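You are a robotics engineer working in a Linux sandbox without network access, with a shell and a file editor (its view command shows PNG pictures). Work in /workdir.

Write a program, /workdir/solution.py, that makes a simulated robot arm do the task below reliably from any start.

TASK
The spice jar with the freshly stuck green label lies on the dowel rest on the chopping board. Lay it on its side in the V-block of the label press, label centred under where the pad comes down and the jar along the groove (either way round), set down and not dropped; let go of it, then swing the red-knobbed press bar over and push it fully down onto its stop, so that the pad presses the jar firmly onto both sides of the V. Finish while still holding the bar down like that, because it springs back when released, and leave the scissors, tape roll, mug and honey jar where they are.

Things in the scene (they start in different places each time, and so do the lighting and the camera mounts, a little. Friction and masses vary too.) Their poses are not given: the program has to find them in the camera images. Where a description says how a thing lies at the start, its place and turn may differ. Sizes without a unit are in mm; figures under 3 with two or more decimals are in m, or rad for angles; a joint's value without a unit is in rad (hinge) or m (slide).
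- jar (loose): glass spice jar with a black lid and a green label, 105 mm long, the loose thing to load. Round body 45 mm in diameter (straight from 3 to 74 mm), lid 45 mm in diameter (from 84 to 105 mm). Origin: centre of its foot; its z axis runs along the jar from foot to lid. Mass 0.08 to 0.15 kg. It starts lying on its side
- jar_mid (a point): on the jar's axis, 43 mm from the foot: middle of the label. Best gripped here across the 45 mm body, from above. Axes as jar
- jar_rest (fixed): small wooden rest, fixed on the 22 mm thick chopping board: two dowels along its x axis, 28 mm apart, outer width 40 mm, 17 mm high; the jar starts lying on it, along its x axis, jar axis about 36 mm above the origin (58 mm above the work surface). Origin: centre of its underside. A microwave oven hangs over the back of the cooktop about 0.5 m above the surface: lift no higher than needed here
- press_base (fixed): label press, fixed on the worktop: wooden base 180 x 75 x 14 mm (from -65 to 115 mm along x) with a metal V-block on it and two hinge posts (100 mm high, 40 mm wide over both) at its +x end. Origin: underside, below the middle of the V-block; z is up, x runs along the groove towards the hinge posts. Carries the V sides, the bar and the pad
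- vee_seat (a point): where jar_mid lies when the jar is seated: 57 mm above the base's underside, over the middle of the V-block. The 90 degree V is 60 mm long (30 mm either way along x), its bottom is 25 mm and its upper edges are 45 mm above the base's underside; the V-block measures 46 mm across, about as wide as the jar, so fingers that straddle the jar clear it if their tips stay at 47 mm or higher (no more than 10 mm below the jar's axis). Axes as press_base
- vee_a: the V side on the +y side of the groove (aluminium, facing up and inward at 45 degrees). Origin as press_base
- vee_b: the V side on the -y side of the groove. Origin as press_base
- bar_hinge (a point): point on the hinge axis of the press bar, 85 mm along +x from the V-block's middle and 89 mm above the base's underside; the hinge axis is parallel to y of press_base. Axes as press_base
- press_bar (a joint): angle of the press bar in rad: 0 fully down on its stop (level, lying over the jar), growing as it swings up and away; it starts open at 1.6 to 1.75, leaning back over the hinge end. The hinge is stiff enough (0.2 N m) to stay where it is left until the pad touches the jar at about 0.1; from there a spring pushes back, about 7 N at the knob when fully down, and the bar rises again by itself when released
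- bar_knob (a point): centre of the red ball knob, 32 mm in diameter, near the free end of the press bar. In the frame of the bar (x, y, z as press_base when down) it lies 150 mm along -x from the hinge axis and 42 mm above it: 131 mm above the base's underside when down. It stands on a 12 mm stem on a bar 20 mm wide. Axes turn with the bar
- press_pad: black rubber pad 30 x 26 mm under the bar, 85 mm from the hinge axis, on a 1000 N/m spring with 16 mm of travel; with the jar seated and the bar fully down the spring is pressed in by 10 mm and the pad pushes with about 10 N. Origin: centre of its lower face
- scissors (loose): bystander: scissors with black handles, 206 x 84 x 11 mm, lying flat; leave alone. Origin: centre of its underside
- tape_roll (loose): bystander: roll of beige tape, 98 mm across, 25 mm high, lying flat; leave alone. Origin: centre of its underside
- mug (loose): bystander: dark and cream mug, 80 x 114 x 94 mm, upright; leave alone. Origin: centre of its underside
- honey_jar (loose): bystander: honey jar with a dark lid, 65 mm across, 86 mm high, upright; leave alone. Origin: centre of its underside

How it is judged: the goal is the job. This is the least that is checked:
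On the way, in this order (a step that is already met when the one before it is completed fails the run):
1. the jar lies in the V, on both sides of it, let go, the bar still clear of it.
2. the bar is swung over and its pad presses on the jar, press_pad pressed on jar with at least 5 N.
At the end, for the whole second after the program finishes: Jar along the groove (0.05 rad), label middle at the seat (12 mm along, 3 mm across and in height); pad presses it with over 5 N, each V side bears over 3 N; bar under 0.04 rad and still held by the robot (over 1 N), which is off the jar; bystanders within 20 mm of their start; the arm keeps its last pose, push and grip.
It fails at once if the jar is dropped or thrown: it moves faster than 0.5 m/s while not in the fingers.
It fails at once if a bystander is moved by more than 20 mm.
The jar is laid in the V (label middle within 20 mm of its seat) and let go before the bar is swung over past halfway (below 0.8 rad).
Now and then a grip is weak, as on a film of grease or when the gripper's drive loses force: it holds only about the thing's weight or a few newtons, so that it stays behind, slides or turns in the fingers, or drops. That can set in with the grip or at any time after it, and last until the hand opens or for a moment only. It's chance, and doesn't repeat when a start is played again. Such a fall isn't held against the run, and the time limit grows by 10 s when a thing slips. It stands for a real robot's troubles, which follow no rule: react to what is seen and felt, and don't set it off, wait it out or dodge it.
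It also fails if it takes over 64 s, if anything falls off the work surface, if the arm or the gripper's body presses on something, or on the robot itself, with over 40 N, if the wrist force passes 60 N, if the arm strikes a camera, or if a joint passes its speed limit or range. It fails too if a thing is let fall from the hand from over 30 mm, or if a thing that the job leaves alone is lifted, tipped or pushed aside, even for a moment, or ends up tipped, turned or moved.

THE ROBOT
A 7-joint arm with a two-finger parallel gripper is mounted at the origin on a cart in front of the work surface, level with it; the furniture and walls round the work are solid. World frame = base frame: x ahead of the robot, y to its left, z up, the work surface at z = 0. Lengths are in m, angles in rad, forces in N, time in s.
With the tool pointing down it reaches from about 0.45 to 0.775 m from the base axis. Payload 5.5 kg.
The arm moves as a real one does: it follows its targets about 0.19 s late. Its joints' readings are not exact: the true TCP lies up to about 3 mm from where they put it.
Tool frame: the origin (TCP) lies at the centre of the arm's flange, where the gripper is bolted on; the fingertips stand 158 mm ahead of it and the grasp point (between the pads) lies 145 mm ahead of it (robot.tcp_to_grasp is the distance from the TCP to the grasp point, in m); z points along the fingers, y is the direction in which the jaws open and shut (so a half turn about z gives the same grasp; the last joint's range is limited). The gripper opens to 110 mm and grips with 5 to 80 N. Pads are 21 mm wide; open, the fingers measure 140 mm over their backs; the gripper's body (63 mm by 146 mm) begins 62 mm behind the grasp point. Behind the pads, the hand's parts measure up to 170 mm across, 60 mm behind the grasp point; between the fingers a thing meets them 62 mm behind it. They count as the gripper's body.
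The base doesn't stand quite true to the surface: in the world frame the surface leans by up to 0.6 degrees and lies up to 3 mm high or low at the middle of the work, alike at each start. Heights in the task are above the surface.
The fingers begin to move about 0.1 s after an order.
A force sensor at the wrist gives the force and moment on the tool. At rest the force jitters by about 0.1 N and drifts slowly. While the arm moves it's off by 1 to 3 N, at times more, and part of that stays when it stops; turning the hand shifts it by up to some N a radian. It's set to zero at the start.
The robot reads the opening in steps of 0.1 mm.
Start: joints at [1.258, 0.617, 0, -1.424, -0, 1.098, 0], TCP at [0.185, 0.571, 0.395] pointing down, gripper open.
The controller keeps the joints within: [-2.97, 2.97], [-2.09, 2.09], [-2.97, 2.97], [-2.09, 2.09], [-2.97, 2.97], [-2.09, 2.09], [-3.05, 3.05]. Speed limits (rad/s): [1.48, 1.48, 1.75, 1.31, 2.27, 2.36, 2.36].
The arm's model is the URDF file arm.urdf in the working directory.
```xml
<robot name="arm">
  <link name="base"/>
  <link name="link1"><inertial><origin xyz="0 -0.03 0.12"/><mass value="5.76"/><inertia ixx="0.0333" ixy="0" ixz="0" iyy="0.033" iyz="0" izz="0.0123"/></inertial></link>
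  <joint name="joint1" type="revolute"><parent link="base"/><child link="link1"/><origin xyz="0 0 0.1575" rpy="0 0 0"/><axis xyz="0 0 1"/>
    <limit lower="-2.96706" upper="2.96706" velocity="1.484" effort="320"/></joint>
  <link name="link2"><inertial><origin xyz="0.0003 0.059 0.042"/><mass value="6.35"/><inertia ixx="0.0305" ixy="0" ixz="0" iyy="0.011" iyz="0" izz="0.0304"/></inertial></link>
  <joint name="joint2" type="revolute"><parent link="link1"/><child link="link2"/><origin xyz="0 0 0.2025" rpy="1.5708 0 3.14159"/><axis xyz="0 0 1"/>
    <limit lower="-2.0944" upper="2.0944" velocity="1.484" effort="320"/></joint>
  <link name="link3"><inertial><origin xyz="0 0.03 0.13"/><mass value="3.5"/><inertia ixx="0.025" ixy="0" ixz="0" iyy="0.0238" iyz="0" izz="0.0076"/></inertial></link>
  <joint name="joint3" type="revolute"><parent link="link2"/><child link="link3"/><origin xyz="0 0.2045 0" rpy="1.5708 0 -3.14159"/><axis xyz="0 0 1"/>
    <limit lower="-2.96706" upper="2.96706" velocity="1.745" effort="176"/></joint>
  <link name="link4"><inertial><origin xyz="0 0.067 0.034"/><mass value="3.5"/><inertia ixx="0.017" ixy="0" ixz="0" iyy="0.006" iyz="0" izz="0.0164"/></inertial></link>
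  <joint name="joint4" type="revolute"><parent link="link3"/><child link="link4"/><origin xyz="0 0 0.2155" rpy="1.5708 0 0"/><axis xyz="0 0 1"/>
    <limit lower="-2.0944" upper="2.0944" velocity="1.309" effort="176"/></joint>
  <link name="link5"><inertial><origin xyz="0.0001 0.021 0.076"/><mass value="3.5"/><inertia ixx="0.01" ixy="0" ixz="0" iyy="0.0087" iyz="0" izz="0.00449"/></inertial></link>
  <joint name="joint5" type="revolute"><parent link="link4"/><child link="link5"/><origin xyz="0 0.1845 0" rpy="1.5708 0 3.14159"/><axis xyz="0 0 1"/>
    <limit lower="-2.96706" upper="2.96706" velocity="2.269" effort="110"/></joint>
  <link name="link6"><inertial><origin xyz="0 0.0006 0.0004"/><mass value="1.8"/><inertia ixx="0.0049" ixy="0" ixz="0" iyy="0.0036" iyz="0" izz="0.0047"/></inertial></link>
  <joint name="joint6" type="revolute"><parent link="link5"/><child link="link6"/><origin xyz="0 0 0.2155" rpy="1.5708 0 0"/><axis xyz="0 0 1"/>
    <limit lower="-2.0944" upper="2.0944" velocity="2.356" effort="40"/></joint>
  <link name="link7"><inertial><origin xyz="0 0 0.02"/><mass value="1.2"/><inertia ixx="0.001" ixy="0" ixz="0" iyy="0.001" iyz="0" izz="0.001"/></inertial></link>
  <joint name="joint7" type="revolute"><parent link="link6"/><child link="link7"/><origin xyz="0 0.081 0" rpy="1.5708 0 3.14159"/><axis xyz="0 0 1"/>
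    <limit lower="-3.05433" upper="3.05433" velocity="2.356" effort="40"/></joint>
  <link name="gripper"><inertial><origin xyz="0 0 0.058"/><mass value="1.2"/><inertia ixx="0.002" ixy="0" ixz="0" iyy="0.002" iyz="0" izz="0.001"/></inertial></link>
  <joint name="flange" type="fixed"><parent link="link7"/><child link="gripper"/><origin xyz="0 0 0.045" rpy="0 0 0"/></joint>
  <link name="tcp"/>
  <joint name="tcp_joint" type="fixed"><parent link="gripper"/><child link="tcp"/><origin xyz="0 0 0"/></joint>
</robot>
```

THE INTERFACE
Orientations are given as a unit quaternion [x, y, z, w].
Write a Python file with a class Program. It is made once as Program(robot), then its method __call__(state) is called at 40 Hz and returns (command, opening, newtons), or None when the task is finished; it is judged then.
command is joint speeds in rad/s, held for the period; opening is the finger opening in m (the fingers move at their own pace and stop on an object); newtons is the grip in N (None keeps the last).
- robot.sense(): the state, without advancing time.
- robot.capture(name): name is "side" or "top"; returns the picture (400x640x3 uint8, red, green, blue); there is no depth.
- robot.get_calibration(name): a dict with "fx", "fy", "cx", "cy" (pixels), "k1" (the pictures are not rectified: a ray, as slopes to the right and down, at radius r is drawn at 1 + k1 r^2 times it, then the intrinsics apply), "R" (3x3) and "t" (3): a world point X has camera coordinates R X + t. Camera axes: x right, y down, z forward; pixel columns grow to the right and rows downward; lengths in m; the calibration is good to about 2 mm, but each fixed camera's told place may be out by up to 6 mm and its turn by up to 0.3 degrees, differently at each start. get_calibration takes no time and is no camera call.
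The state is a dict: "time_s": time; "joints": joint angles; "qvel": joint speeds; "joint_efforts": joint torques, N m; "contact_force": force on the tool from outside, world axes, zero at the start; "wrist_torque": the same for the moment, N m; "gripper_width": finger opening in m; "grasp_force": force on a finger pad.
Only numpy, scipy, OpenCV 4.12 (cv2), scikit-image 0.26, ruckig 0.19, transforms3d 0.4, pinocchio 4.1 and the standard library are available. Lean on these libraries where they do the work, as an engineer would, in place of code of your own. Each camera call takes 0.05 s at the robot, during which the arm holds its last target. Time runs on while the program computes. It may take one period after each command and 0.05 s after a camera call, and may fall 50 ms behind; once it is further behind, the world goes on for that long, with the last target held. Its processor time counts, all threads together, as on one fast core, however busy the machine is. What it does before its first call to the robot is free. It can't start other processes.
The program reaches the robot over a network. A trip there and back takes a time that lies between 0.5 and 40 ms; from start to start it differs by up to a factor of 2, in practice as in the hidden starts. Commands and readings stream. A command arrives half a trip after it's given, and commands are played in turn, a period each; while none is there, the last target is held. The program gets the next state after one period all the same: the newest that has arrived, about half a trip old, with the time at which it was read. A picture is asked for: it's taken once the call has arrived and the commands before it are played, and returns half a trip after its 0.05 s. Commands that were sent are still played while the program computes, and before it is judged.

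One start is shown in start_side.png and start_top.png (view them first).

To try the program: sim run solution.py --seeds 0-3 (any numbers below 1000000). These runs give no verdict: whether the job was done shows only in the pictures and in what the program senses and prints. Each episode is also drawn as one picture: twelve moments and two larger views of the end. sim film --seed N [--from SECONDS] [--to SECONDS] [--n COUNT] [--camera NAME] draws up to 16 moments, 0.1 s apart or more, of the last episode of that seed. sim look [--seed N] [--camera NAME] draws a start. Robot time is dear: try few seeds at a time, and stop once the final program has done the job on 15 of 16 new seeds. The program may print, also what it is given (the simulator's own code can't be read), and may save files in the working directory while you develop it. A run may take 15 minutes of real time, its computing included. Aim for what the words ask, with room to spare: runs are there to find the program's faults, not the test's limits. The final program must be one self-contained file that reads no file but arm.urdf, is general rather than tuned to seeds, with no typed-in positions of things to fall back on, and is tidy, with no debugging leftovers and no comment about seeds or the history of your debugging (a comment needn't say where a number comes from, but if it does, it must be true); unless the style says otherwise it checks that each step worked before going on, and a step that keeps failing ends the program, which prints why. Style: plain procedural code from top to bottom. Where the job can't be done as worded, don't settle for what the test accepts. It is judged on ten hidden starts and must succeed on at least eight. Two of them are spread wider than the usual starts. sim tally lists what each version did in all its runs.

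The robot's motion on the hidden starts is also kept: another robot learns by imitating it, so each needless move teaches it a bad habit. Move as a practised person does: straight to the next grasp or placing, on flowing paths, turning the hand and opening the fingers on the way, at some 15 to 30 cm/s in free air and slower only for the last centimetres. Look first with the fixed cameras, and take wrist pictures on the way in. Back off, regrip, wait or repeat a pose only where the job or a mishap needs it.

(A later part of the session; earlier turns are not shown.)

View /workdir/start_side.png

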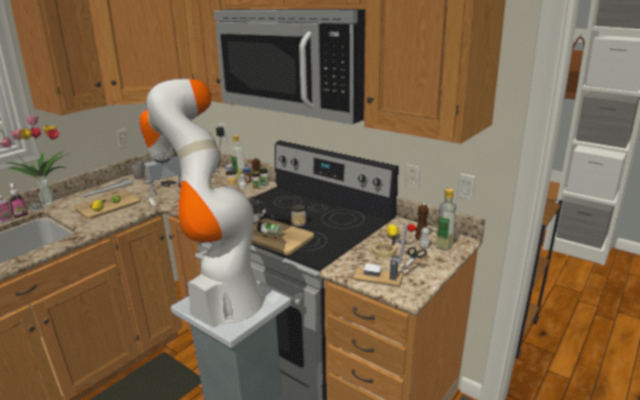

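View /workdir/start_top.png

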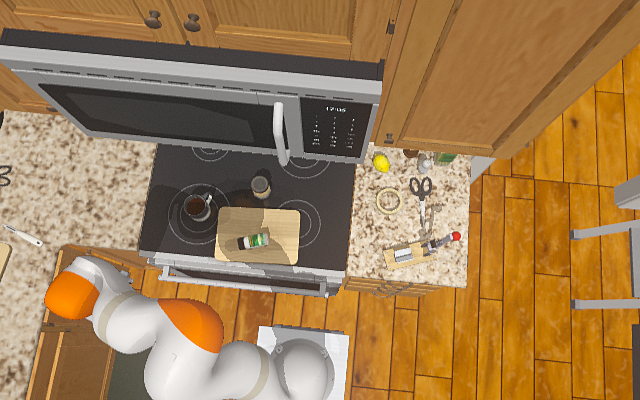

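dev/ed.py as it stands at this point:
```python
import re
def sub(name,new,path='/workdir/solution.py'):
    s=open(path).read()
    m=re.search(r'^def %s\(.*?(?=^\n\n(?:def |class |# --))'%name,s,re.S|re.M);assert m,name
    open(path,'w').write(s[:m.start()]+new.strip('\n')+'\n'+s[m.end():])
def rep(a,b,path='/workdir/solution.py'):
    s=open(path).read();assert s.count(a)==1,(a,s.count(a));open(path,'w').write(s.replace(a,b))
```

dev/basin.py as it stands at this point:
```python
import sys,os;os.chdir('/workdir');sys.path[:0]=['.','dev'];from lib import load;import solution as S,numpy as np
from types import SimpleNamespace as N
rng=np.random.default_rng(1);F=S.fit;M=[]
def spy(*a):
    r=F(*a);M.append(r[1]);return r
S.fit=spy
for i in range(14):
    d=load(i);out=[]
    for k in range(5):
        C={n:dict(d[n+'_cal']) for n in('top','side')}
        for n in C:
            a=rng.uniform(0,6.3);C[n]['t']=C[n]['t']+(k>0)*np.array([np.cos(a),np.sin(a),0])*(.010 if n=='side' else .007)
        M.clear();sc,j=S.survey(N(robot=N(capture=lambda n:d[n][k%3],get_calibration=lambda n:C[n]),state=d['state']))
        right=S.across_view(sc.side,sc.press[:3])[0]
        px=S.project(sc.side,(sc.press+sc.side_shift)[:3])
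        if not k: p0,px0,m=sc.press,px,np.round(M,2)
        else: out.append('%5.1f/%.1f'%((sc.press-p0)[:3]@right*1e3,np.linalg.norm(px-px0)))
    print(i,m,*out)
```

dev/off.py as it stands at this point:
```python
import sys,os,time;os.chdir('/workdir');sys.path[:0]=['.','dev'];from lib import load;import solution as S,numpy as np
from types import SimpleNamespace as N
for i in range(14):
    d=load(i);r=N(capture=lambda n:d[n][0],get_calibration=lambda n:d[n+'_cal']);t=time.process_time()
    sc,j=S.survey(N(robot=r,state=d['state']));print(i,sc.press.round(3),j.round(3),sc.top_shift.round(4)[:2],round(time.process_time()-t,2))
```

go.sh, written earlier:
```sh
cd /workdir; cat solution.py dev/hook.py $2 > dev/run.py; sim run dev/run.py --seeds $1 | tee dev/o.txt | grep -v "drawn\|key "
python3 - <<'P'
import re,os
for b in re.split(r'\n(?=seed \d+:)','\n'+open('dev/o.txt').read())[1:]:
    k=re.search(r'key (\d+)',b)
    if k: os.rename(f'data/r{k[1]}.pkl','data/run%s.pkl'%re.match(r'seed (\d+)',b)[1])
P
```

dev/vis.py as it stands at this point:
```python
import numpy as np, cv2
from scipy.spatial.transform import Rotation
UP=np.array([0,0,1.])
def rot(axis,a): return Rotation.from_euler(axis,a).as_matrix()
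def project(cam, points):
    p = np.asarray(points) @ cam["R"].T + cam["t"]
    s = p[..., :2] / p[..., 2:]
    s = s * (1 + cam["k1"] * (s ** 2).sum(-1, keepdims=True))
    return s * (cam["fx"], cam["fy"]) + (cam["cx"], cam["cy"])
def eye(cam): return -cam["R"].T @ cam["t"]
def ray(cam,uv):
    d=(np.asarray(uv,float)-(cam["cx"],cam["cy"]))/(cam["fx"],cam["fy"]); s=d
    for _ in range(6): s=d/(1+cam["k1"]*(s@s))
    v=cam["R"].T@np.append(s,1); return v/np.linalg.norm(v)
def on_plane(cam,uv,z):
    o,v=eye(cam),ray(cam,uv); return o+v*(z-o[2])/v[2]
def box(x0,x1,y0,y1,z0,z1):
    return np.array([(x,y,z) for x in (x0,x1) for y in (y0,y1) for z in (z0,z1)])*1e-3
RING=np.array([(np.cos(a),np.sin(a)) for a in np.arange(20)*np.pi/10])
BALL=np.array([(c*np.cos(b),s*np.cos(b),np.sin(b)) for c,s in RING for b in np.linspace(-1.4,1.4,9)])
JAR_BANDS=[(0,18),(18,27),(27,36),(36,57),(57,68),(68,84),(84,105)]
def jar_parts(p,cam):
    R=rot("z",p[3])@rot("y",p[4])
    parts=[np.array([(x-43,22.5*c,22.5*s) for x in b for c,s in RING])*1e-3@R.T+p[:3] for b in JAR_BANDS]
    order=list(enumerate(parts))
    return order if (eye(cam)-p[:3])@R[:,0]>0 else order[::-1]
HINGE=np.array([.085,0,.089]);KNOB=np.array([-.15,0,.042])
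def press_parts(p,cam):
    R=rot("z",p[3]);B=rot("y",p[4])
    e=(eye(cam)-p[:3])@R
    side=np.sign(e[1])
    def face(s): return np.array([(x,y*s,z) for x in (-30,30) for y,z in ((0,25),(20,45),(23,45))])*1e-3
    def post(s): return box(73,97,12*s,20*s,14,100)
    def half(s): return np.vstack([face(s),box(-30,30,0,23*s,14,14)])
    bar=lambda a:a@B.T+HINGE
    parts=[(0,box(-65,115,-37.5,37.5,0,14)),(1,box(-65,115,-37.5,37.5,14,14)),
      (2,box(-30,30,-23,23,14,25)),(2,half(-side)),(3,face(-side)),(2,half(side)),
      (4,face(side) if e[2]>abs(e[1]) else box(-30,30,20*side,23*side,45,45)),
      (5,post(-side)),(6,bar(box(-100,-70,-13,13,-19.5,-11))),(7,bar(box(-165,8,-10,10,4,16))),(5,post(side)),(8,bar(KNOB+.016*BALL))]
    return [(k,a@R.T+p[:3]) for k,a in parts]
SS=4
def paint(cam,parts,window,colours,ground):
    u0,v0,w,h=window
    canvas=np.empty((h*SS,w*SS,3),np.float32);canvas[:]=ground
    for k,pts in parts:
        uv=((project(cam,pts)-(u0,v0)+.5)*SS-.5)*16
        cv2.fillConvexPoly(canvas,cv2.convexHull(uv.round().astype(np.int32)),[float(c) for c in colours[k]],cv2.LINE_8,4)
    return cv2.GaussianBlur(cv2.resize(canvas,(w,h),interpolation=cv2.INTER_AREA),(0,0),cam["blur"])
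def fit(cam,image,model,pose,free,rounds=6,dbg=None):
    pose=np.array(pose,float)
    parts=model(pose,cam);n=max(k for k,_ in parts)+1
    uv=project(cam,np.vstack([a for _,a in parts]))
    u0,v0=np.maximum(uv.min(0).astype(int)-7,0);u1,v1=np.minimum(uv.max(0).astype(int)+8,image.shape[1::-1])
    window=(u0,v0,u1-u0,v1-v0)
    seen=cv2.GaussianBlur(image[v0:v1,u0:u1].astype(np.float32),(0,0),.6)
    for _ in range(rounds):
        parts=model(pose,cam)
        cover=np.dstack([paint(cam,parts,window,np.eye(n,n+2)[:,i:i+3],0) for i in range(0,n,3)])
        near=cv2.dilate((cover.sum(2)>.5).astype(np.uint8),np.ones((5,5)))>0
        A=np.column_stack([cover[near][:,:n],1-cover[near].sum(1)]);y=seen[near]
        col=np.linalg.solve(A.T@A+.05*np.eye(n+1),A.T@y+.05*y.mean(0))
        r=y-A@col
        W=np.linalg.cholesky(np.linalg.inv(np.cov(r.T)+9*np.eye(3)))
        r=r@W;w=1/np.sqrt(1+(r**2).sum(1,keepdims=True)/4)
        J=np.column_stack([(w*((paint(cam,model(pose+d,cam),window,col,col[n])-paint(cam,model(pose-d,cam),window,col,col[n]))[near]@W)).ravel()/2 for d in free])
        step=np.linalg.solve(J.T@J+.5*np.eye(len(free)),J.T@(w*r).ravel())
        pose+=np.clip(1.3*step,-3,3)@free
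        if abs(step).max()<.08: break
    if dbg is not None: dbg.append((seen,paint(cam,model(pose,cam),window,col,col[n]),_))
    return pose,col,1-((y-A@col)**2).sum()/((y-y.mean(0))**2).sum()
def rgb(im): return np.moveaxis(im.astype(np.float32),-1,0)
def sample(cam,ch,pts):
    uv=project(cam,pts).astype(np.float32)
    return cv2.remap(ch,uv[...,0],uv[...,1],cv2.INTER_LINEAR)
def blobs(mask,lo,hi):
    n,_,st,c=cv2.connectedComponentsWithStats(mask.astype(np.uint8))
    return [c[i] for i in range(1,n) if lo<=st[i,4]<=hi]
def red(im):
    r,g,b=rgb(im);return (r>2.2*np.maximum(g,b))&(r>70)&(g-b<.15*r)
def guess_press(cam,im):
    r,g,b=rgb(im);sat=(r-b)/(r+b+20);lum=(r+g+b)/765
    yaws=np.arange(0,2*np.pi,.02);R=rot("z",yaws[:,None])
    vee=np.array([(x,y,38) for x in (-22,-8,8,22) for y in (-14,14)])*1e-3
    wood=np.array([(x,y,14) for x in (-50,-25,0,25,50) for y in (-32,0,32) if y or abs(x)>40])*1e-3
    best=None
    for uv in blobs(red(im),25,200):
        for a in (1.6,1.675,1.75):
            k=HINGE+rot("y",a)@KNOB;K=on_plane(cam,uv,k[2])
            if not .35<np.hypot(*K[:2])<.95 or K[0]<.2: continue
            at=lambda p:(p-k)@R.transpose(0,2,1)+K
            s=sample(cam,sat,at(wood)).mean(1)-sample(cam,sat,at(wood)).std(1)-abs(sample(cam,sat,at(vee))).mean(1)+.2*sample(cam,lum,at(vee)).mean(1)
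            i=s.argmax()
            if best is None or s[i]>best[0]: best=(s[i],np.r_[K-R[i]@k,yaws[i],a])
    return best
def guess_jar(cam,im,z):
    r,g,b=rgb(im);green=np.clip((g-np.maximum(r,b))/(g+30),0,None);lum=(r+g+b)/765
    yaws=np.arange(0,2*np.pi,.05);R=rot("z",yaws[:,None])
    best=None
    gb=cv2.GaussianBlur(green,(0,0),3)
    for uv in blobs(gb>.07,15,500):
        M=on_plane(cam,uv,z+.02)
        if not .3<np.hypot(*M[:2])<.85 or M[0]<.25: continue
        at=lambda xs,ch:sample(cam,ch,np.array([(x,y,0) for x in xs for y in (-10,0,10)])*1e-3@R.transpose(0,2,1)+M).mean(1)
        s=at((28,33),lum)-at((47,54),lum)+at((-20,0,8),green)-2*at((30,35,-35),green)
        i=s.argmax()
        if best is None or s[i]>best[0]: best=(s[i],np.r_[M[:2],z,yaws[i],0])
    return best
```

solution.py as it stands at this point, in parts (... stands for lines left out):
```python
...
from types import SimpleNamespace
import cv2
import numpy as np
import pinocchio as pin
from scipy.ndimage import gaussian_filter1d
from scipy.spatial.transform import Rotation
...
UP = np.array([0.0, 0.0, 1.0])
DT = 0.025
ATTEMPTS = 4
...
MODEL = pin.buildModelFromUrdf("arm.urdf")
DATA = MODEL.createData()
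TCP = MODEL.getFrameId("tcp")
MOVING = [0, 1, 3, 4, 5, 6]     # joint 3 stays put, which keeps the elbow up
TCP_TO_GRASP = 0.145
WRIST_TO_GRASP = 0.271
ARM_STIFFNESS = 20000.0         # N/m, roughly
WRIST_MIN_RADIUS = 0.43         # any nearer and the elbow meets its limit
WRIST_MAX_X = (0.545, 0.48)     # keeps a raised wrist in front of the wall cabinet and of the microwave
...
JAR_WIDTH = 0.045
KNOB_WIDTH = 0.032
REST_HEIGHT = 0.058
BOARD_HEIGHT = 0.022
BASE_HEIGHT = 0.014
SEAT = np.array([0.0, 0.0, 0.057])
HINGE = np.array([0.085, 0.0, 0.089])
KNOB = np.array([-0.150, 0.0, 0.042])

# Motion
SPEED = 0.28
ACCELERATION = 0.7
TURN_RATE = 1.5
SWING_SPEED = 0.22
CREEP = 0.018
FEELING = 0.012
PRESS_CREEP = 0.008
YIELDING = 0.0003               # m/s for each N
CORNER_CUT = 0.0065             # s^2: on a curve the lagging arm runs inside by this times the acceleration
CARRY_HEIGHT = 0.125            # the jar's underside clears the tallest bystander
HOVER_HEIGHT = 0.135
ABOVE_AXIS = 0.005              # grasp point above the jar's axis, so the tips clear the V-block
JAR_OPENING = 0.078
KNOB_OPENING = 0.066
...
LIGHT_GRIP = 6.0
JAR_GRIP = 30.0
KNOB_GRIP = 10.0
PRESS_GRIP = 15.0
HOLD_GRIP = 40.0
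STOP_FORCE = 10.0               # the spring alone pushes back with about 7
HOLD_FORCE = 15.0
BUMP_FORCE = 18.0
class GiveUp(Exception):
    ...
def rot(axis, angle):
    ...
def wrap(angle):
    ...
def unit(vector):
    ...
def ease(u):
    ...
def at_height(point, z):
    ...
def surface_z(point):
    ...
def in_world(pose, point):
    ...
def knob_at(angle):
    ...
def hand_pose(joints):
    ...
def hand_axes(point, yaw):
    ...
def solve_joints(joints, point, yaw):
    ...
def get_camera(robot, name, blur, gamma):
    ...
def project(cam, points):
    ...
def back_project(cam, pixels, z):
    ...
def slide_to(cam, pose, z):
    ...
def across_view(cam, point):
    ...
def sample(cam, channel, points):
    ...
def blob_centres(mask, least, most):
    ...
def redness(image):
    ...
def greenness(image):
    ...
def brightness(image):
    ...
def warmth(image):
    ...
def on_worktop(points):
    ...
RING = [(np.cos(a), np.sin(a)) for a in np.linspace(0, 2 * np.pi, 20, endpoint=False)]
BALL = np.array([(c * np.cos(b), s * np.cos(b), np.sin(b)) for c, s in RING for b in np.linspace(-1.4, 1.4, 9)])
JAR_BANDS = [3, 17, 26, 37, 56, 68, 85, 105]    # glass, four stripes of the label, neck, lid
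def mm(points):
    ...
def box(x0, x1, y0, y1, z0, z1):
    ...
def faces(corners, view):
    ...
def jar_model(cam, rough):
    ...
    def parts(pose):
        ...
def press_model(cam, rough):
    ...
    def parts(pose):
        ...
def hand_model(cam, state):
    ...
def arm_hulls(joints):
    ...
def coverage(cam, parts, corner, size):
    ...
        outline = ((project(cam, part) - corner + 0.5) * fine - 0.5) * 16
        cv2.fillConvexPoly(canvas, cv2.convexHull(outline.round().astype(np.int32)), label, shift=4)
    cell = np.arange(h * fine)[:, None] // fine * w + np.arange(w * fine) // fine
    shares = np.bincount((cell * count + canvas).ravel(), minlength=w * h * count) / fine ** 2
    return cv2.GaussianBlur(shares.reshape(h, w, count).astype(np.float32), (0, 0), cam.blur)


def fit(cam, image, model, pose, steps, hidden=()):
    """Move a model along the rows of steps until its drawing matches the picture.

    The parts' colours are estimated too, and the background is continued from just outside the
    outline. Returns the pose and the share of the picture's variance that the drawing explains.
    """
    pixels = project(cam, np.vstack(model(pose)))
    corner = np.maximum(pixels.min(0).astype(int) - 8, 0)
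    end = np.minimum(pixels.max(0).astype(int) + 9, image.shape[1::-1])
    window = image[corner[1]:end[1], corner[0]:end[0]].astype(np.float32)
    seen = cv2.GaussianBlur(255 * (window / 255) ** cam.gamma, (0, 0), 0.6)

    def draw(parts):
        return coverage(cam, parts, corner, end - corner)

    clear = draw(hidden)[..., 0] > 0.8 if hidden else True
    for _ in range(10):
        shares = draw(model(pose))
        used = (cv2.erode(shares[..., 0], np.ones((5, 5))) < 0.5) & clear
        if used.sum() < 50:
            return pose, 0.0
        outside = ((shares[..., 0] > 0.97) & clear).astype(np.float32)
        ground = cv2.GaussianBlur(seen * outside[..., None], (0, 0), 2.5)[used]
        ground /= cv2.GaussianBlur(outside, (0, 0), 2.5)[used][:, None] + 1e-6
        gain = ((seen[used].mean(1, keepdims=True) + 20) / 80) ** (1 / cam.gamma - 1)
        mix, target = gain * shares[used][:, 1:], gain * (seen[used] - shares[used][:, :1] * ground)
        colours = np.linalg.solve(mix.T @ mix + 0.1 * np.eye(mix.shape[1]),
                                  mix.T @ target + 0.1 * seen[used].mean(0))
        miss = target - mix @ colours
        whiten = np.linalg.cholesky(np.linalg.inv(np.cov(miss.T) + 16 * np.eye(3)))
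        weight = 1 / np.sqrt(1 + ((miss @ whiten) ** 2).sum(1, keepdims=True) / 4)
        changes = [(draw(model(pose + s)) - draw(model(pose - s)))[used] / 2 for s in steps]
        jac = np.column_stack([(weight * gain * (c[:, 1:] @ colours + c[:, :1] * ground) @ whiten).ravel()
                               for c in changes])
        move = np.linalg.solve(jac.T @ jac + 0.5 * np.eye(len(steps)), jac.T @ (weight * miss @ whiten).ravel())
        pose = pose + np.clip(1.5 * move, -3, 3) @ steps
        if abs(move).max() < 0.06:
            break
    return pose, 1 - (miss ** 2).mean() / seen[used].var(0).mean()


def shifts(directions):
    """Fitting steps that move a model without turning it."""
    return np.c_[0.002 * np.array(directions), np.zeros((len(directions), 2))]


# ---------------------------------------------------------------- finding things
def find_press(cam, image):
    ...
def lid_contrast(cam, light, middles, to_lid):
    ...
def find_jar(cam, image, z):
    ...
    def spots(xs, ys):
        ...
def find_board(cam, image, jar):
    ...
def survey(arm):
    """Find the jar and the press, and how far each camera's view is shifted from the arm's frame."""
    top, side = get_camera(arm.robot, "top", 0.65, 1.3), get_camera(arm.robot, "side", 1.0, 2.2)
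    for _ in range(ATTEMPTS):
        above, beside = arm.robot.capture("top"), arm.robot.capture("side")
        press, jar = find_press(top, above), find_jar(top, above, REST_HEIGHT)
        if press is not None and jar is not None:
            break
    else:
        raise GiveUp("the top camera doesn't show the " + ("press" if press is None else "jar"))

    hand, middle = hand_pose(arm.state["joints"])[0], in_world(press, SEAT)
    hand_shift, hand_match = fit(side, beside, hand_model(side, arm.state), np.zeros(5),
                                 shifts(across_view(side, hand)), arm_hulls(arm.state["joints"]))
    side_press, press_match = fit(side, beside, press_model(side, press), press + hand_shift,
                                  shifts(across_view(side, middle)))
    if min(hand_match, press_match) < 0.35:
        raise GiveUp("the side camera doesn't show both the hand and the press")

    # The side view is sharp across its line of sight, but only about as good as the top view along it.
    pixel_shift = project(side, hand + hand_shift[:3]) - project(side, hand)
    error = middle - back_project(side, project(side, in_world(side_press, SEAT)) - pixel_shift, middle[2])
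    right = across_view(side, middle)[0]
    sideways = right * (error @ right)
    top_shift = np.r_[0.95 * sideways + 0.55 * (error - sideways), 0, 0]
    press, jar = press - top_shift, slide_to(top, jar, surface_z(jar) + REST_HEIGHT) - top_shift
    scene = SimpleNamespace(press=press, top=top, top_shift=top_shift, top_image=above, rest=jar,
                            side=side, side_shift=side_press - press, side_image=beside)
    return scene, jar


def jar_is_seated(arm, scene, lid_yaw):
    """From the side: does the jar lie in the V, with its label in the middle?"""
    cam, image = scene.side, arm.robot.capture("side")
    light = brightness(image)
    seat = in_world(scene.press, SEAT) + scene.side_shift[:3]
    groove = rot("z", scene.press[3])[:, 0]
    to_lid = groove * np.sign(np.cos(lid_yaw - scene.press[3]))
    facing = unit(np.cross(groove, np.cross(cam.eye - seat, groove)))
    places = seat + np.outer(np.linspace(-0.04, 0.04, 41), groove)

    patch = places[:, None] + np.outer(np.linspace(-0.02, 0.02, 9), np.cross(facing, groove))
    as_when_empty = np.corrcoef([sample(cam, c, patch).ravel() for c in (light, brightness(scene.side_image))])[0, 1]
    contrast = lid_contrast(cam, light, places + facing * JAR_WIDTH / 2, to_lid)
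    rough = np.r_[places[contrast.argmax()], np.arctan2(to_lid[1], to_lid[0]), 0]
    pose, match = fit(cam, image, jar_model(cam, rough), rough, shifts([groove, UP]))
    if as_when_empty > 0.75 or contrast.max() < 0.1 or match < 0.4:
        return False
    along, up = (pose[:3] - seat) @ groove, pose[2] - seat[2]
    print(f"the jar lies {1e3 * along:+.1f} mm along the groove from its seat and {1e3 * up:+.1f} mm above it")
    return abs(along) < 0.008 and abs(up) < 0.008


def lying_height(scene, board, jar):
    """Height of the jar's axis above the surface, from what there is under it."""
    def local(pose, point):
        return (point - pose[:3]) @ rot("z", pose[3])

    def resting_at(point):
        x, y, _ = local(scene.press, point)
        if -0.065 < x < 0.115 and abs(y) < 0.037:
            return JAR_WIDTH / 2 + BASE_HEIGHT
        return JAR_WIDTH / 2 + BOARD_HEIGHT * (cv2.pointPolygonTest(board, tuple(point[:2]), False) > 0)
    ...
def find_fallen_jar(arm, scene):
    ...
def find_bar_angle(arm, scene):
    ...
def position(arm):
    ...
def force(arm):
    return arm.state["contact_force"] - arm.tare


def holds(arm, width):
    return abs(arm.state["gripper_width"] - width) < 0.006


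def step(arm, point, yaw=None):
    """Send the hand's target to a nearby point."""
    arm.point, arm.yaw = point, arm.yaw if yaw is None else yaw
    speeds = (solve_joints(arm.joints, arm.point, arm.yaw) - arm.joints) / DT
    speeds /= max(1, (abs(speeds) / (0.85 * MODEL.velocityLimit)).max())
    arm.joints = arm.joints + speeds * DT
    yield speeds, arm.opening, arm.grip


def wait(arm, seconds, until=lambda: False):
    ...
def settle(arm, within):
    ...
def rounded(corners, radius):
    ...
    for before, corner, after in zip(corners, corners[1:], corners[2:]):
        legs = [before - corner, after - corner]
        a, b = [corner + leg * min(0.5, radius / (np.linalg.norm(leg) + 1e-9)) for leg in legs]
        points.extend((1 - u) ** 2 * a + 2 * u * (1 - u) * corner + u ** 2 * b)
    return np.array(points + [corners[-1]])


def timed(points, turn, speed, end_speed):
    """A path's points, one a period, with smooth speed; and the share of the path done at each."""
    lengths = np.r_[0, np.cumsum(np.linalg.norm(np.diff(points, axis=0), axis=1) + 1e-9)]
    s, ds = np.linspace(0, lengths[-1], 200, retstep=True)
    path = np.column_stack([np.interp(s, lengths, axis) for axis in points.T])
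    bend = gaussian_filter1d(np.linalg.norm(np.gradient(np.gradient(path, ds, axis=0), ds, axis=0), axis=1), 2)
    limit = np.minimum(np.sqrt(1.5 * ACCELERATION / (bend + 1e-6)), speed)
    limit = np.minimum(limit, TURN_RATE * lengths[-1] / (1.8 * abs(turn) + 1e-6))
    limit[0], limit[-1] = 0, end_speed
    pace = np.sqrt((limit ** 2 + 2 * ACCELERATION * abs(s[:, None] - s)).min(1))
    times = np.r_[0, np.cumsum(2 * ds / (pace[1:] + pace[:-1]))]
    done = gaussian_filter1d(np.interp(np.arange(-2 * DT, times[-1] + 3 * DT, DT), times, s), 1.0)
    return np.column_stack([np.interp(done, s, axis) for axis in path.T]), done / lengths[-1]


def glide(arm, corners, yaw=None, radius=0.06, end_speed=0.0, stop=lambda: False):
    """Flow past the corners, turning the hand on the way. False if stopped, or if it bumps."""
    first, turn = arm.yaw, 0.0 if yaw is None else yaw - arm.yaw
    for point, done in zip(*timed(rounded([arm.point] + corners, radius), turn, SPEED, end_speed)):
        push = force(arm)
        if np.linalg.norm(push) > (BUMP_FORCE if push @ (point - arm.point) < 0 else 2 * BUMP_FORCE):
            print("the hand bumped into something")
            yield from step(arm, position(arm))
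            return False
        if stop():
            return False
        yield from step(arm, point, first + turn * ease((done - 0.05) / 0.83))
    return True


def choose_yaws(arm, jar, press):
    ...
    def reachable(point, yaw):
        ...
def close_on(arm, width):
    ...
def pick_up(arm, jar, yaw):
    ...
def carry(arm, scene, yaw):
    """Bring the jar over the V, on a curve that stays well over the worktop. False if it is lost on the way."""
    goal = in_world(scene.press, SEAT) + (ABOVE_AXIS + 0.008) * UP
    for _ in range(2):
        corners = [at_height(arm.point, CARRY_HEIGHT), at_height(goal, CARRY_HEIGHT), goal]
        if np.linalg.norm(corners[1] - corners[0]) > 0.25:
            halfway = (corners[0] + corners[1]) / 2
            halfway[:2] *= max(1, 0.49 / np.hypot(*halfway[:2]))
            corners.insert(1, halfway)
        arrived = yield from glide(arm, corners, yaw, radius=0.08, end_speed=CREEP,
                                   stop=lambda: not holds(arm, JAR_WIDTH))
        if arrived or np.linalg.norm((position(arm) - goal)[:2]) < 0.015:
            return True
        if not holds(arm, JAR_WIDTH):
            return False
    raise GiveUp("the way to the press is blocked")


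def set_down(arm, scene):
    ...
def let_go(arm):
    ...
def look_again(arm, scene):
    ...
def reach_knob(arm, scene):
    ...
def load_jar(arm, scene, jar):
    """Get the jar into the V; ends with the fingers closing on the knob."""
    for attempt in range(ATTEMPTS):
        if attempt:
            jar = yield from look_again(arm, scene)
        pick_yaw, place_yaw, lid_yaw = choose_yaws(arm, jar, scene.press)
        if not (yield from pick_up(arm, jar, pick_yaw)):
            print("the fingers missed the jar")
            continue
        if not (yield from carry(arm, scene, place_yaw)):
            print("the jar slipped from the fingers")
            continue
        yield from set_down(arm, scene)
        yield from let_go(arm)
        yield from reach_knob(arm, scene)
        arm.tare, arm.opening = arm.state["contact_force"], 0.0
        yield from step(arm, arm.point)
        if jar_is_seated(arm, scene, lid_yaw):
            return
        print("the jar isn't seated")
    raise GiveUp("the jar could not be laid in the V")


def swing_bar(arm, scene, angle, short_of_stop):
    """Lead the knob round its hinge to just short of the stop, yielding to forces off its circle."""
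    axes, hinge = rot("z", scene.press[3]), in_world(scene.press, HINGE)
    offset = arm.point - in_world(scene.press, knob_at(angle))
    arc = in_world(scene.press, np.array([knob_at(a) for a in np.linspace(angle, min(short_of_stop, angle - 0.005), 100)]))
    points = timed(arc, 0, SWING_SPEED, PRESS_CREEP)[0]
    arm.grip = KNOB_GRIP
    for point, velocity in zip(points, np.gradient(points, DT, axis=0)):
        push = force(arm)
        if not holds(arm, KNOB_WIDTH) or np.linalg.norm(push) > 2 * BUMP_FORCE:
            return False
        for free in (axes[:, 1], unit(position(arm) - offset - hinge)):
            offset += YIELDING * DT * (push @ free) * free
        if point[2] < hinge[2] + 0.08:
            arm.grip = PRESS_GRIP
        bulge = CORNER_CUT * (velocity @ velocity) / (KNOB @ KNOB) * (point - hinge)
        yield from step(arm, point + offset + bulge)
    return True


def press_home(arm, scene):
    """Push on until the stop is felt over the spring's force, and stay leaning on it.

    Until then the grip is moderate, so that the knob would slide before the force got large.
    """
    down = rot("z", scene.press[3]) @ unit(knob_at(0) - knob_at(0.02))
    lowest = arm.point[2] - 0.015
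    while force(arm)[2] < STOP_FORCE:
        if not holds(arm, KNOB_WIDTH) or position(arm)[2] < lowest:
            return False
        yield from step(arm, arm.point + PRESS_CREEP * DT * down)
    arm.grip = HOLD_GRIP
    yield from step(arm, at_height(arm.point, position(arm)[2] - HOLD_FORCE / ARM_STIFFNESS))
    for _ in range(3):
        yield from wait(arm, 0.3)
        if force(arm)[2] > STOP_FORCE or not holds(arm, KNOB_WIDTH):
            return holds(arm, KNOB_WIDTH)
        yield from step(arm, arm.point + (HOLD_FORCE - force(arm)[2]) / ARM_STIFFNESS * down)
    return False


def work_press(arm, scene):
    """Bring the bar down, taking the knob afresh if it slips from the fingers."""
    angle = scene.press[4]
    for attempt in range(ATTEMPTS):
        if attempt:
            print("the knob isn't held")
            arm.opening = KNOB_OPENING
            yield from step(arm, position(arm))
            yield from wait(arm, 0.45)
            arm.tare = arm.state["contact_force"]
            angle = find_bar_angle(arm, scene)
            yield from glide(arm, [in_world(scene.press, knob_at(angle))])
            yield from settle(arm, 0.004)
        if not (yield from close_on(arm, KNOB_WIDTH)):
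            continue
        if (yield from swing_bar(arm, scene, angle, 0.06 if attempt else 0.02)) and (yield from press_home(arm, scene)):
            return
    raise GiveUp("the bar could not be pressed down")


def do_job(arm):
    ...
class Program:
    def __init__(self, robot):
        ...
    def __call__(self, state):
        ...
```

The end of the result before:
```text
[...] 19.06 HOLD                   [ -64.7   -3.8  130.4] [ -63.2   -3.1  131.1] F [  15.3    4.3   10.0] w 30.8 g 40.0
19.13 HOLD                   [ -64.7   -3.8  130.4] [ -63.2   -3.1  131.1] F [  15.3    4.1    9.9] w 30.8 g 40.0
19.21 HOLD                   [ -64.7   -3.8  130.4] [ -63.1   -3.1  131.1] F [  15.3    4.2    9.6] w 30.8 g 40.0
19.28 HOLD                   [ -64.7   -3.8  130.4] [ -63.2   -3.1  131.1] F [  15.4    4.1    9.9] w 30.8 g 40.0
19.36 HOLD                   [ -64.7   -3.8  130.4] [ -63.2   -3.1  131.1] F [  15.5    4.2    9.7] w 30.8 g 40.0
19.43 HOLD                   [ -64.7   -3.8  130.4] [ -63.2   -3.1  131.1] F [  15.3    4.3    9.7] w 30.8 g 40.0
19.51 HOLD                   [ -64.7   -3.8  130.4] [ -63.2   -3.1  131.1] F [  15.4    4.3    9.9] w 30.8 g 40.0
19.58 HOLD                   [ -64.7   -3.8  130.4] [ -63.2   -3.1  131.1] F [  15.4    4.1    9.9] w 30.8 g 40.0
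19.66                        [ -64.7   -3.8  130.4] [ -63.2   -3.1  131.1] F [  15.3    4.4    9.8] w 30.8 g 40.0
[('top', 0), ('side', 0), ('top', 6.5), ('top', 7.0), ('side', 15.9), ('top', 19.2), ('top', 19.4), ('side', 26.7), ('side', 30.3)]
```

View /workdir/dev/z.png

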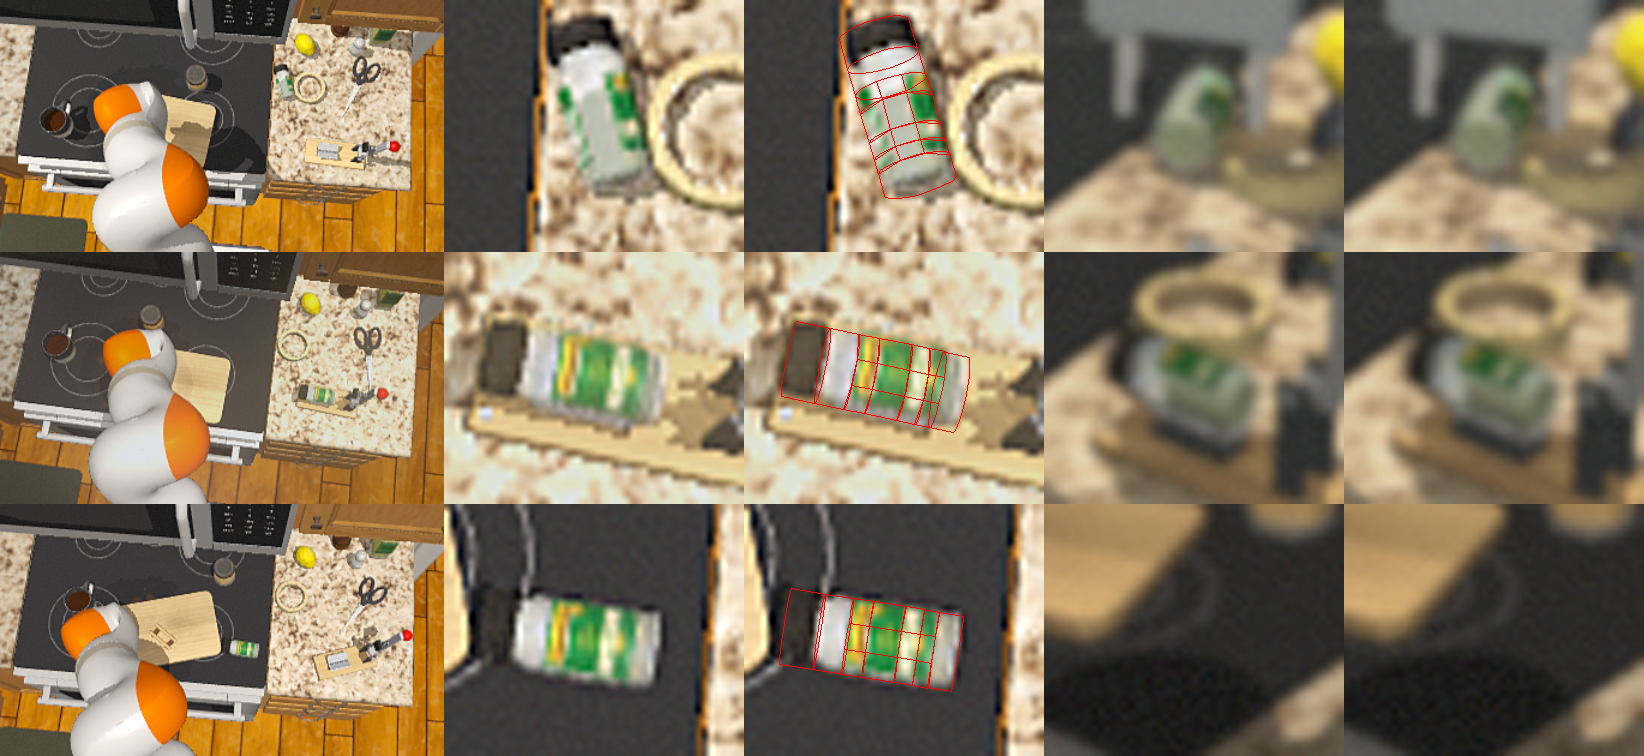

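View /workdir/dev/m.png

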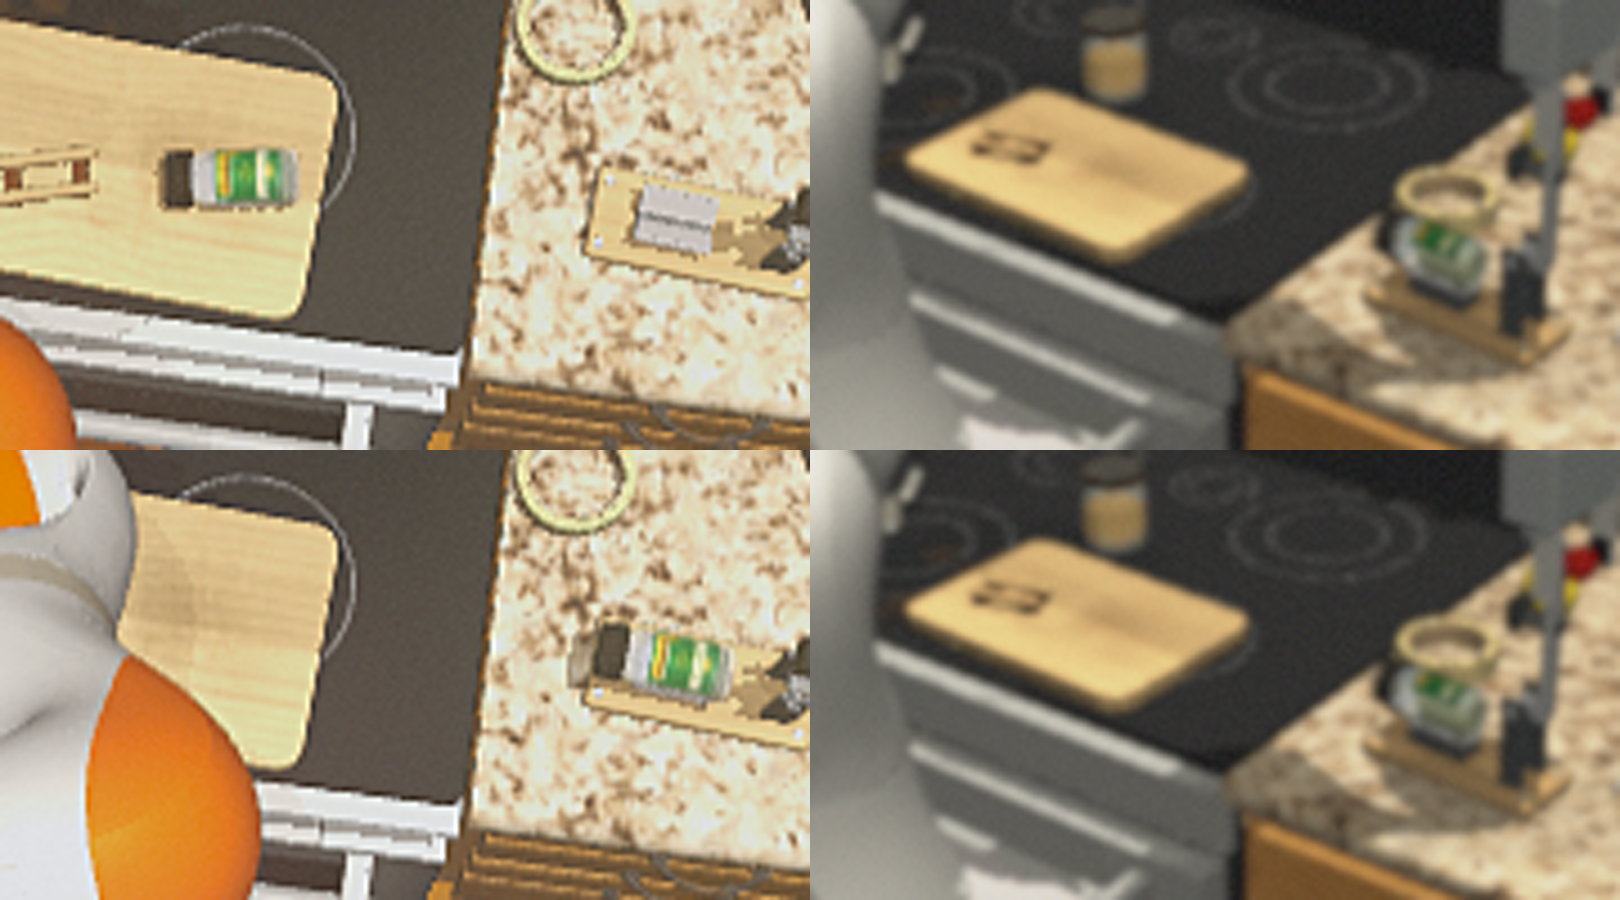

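```bash
cd /workdir; cat > dev/e9.py <<'E'
from ed import *
rep("def fit(cam, image, model, pose, steps, hidden=()):","def fit(cam, image, model, pose, steps, hidden=(), rounds=10):")
rep("    for _ in range(10):\n        shares","    for _ in range(rounds):\n        shares")
rep('''def shifts(''','''def fit_shift(cam, image, model, pose, point, hidden=()):
    """Fit a model, which is near the point, across the view, from the best of a grid of starts."""
    steps = shifts(across_view(cam, point))
    starts = [pose + np.array([i, j]) @ steps for i in (-5, 0, 5) for j in (-5, 0, 5)]
    tries = [fit(cam, image, model, start, steps, hidden, rounds=2) for start in starts]
    return fit(cam, image, model, max(tries, key=lambda result: result[1])[0], steps, hidden)


def shifts(''')
s=open('/workdir/solution.py').read();a=s.index("    hand_shift, hand_match = fit(");b=s.index("    if min(hand_match")
rep(s[a:b],'''    hand_shift, hand_match = fit_shift(side, beside, hand_model(side, arm.state), np.zeros(5), hand,
                                       arm_hulls(arm.state["joints"]))
    side_press, press_match = fit_shift(side, beside, press_model(side, press), press + hand_shift, middle)
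''')
sub('jar_is_seated','''
def jar_is_seated(arm, scene, lid_yaw):
    """From the side: does the jar lie in the V, with its label in the middle?"""
    cam, image = scene.side, arm.robot.capture("side")
    seat = in_world(scene.press, SEAT) + scene.side_shift[:3]
    groove = rot("z", scene.press[3])[:, 0]
    to_lid = groove * np.sign(np.cos(lid_yaw - scene.press[3]))
    facing = unit(np.cross(groove, np.cross(cam.eye - seat, groove)))
    girth = [JAR_WIDTH / 2 * (np.cos(a) * facing + np.sin(a) * np.cross(facing, groove)) for a in np.linspace(-1, 1, 9)]
    offsets = np.linspace(-0.06, 0.06, 61)
    places = seat + np.outer(offsets, groove)
    skin = places[:, None] + girth

    light, empty = brightness(image), brightness(scene.side_image)
    if np.corrcoef(sample(cam, light, skin).ravel(), sample(cam, empty, skin).ravel())[0, 1] > 0.8:
        return False
    green = sample(cam, greenness(image), skin).max(1)
    near_label = abs(offsets - np.average(offsets, weights=green ** 2 + 1e-9)) < 0.014
    contrast = lid_contrast(cam, light, skin[:, 4], to_lid) * near_label
    if contrast.max() < 0.1:
        return False
    rough = np.r_[places[contrast.argmax()], np.arctan2(to_lid[1], to_lid[0]), 0]
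    pose, match = fit(cam, image, jar_model(cam, rough), rough, shifts([groove, UP]))
    along, up = (pose[:3] - seat) @ groove, pose[2] - seat[2]
    print(f"the jar lies {1e3 * along:+.1f} mm along the groove from its seat and {1e3 * up:+.1f} mm above it")
    return match > 0.4 and abs(along) < 0.008 and abs(up) < 0.008
''')
rep('''def step(arm''','''def holds_knob(arm):
    return holds(arm, KNOB_WIDTH) and arm.state["grasp_force"] > 2


def step(arm''')
rep("if not holds(arm, KNOB_WIDTH) or np.linalg","if not holds_knob(arm) or np.linalg")
rep("if not holds(arm, KNOB_WIDTH) or position","if not holds_knob(arm) or position")
s=open('/workdir/solution.py').read();a=s.index("    yield from step(arm, at_height(arm.point, position(arm)[2] - HOLD");b=s.index("\n\ndef work_press")
rep(s[a:b],'''    yield from step(arm, position(arm) - HOLD_FORCE / ARM_STIFFNESS * UP)
    for _ in range(3):
        yield from wait(arm, 0.4)
        if force(arm)[2] > STOP_FORCE or not holds_knob(arm):
            return holds_knob(arm)
        yield from step(arm, arm.point - (HOLD_FORCE - force(arm)[2]) / ARM_STIFFNESS * UP)
    return False
''')
rep('''            yield from glide(arm, [in_world(scene.press, knob_at(angle))])
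''','''            knob = in_world(scene.press, knob_at(angle))
            yield from glide(arm, [at_height(arm.point, max(knob[2], arm.point[2])), knob], radius=0.03)
''')
rep("YIELDING = 0.0003","YIELDING = 0.0004")
# turn early in the carry
rep("def timed(points, turn, speed, end_speed):","def timed(points, speed, end_speed, turned=np.zeros_like):")
rep('''    """A path's points, one a period, with smooth speed; and the share of the path done at each."""''','''    """A path's points, one a period, with smooth speed; and how far the hand has turned at each.

    turned gives the hand's turn from the share of the path that is done.
    """''')
rep("    limit = np.minimum(limit, TURN_RATE * lengths[-1] / (1.8 * abs(turn) + 1e-6))\n","    limit = np.minimum(limit, TURN_RATE / (abs(np.gradient(turned(s / s[-1]), ds)) + 1e-6))\n")
rep("done / lengths[-1]\n","turned(done / s[-1])\n")
rep("def glide(arm, corners, yaw=None, radius=0.06, end_speed=0.0, stop=lambda: False):","def glide(arm, corners, yaw=None, turned_by=0.85, radius=0.06, end_speed=0.0, stop=lambda: False):")
rep('''    for point, done in zip(*timed(rounded([arm.point] + corners, radius), turn, SPEED, end_speed)):
''','''    path = rounded([arm.point] + corners, radius)
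    points, turns = timed(path, SPEED, end_speed, lambda done: turn * ease((done - 0.05) / (turned_by - 0.05)))
    for point, turned in zip(points, turns):
''')
rep("first + turn * ease((done - 0.05) / 0.83))","first + turned)")
rep("timed(arc, 0, SWING_SPEED, PRESS_CREEP)","timed(arc, SWING_SPEED, PRESS_CREEP)")
rep("glide(arm, corners, yaw, radius=0.08, end_speed=CREEP,","glide(arm, corners, yaw, turned_by=0.5, radius=0.08, end_speed=CREEP,")
rep("TURN_RATE = 1.5","TURN_RATE = 1.3")
E
cd dev; python3 e9.py; cd ..; OMP_NUM_THREADS=1 python3 dev/basin.py | cut -d']' -f2; OMP_NUM_THREADS=1 python3 dev/off.py | tail -3; OMP_NUM_THREADS=1 python3 dev/mock.py | head -3
cat > dev/seat2.py <<'E'
import pickle,sys,numpy as np,os,glob
os.chdir('/workdir');sys.path.insert(0,'.');import solution as S
from types import SimpleNamespace as N
for f in sorted(glob.glob('data/run*.pkl')):
    d=pickle.load(open(f,'rb'));sc=d['scene'];sc.side_image=d['pics'][1][2]
    for n,t,im in d['pics'][1:]:
        if n=='side' and ([l for l in d['log'] if l['time_s']>=t][0]['pos'][2]>.2):
            import io,contextlib
            with contextlib.redirect_stdout(io.StringIO()) as o: r=S.jar_is_seated(N(robot=N(capture=lambda n:im)),sc,sc.press[3]+np.pi)
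            if t or r: print(f[8:-4],round(t),r,*o.getvalue().split()[3:13:9],end=' | ')
E
python3 dev/seat2.py; echo; bash dev/go.sh 12,16 dev/knob.py
```

```text
11 [ 0.551 -0.238 -0.003 -1.649  1.616] [0.465 0.229 0.058 1.25  0.   ] [-0.0058  0.0026] 0.72
12 [ 0.539 -0.238 -0.003 -1.588  1.742] [0.481 0.205 0.058 1.277 0.   ] [-0.0023  0.0032] 0.78
13 [ 0.429 -0.31  -0.004 -1.546  1.732] [0.473 0.276 0.059 1.657 0.   ] [0.0064 0.0022] 0.73
t v lim err mw cab tilt acc q7 done
[10.525  0.392  0.056  0.     0.12   0.105  0.     0.    -2.794  1.     0.411 -0.35  -1.974  0.41   0.032  0.215]
[11.725  0.85   0.447  0.002  0.196  0.222  0.42   0.    -1.417  1.     0.589 -0.171 -0.871  0.595  0.38   2.382]
0 14 True -3.1 +0.6 | 0 25 True +1.1 +1.3 | 1 8 True -0.4 +0.9 | 10 9 True -0.2 +2.9 | 11 14 True -1.2 +3.2 | 13 16 True +0.8 +1.9 | 14 16 True +0.7 -1.1 | 15 16 True +2.1 +3.1 | 15 27 True +1.5 +3.2 | 3 9 True +0.5 +1.4 | 4 8 True -0.9 +1.2 | 5 14 True -1.1 +1.4 | 6 14 True +1.3 +2.0 | 7 15 True -2.5 +0.8 | 8 14 True -2.1 +0.7 | 9 16 True -1.6 +3.2 | 9011 14 True -1.2 +3.2 | 905 14 True -1.1 +1.4 | 906 14 True +1.3 +2.0 | 907 15 True -2.5 +0.8 | 908 14 True -2.1 +0.7 | 910 14 True -3.1 +0.6 | 910 25 True +1.1 +1.3 | 919 16 True -1.6 +3.2 | 9213 16 True +0.8 +1.9 | 9214 16 True +0.7 -1.1 | 9215 16 True +2.1 +3.1 | 9215 27 True +1.5 +3.2 | 
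seed 12: ran (16.65 s, 0.45 s of it while the program computed)
  peaks (forces smoothed over 0.04 s; joint_speed as a share of its limit): {'wrist_N': 25.91, 'joint_speed': 0.58}
  printed:
    press [ 0.5393 -0.2385 -0.0029 -1.5882  1.7419] jar [0.4806 0.2054 0.0582 1.2773 0.    ] shift [-0.0023  0.0032]
    the jar lies +1.3 mm along the groove from its seat and -0.1 mm above it
    INJECT [ 0.536 -0.182  0.149]
    the knob isn't held
    done: holding the bar on its stop with 21 N
    end force [-6.5  0.8 21.1] t 14.2417
seed 16: ran (15.42 s, 0.28 s of it while the program computed)
  peaks (forces smoothed over 0.04 s; joint_speed as a share of its limit): {'wrist_N': 31.5, 'joint_speed': 0.47}
  printed:
    press [ 0.4842 -0.2314 -0.003  -1.496   1.7158] jar [0.4846 0.1664 0.0578 1.9058 0.    ] shift [-0.0019 -0.0029]
    the jar lies -2.4 mm along the groove from its seat and +2.1 mm above it
    INJECT [ 0.48  -0.174  0.147]
    the knob isn't held
    done: holding the bar on its stop with 26 N
    end force [-7.9  1.2 25.4] t 13.0167
2 run
Traceback (most recent call last):
  File "/workdir/dev/basin.py", line 13, in <module>
    M.clear();sc,j=S.survey(N(robot=N(capture=lambda n:d[n][k%3],get_calibration=lambda n:C[n]),state=d['state']))
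                   ~~~~~~~~^^^^^^^^^^^^^^^^^^^^^^^^^^^^^^^^^^^^^^^^^^^^^^^^^^^^^^^^^^^^^^^^^^^^^^^^^^^^^^^^^^^^^^^
  File "/workdir/solution.py", line 466, in survey
    hand_shift, hand_match = fit_shift(side, beside, hand_model(side, arm.state), np.zeros(5), hand,
                             ~~~~~~~~~^^^^^^^^^^^^^^^^^^^^^^^^^^^^^^^^^^^^^^^^^^^^^^^^^^^^^^^^^^^^^^
  File "/workdir/solution.py", line 354, in fit_shift
    tries = [fit(cam, image, model, start, steps, hidden, rounds=2) for start in starts]
             ~~~^^^^^^^^^^^^^^^^^^^^^^^^^^^^^^^^^^^^^^^^^^^^^^^^^^^
TypeError: spy() got an unexpected keyword argument 'rounds'
```

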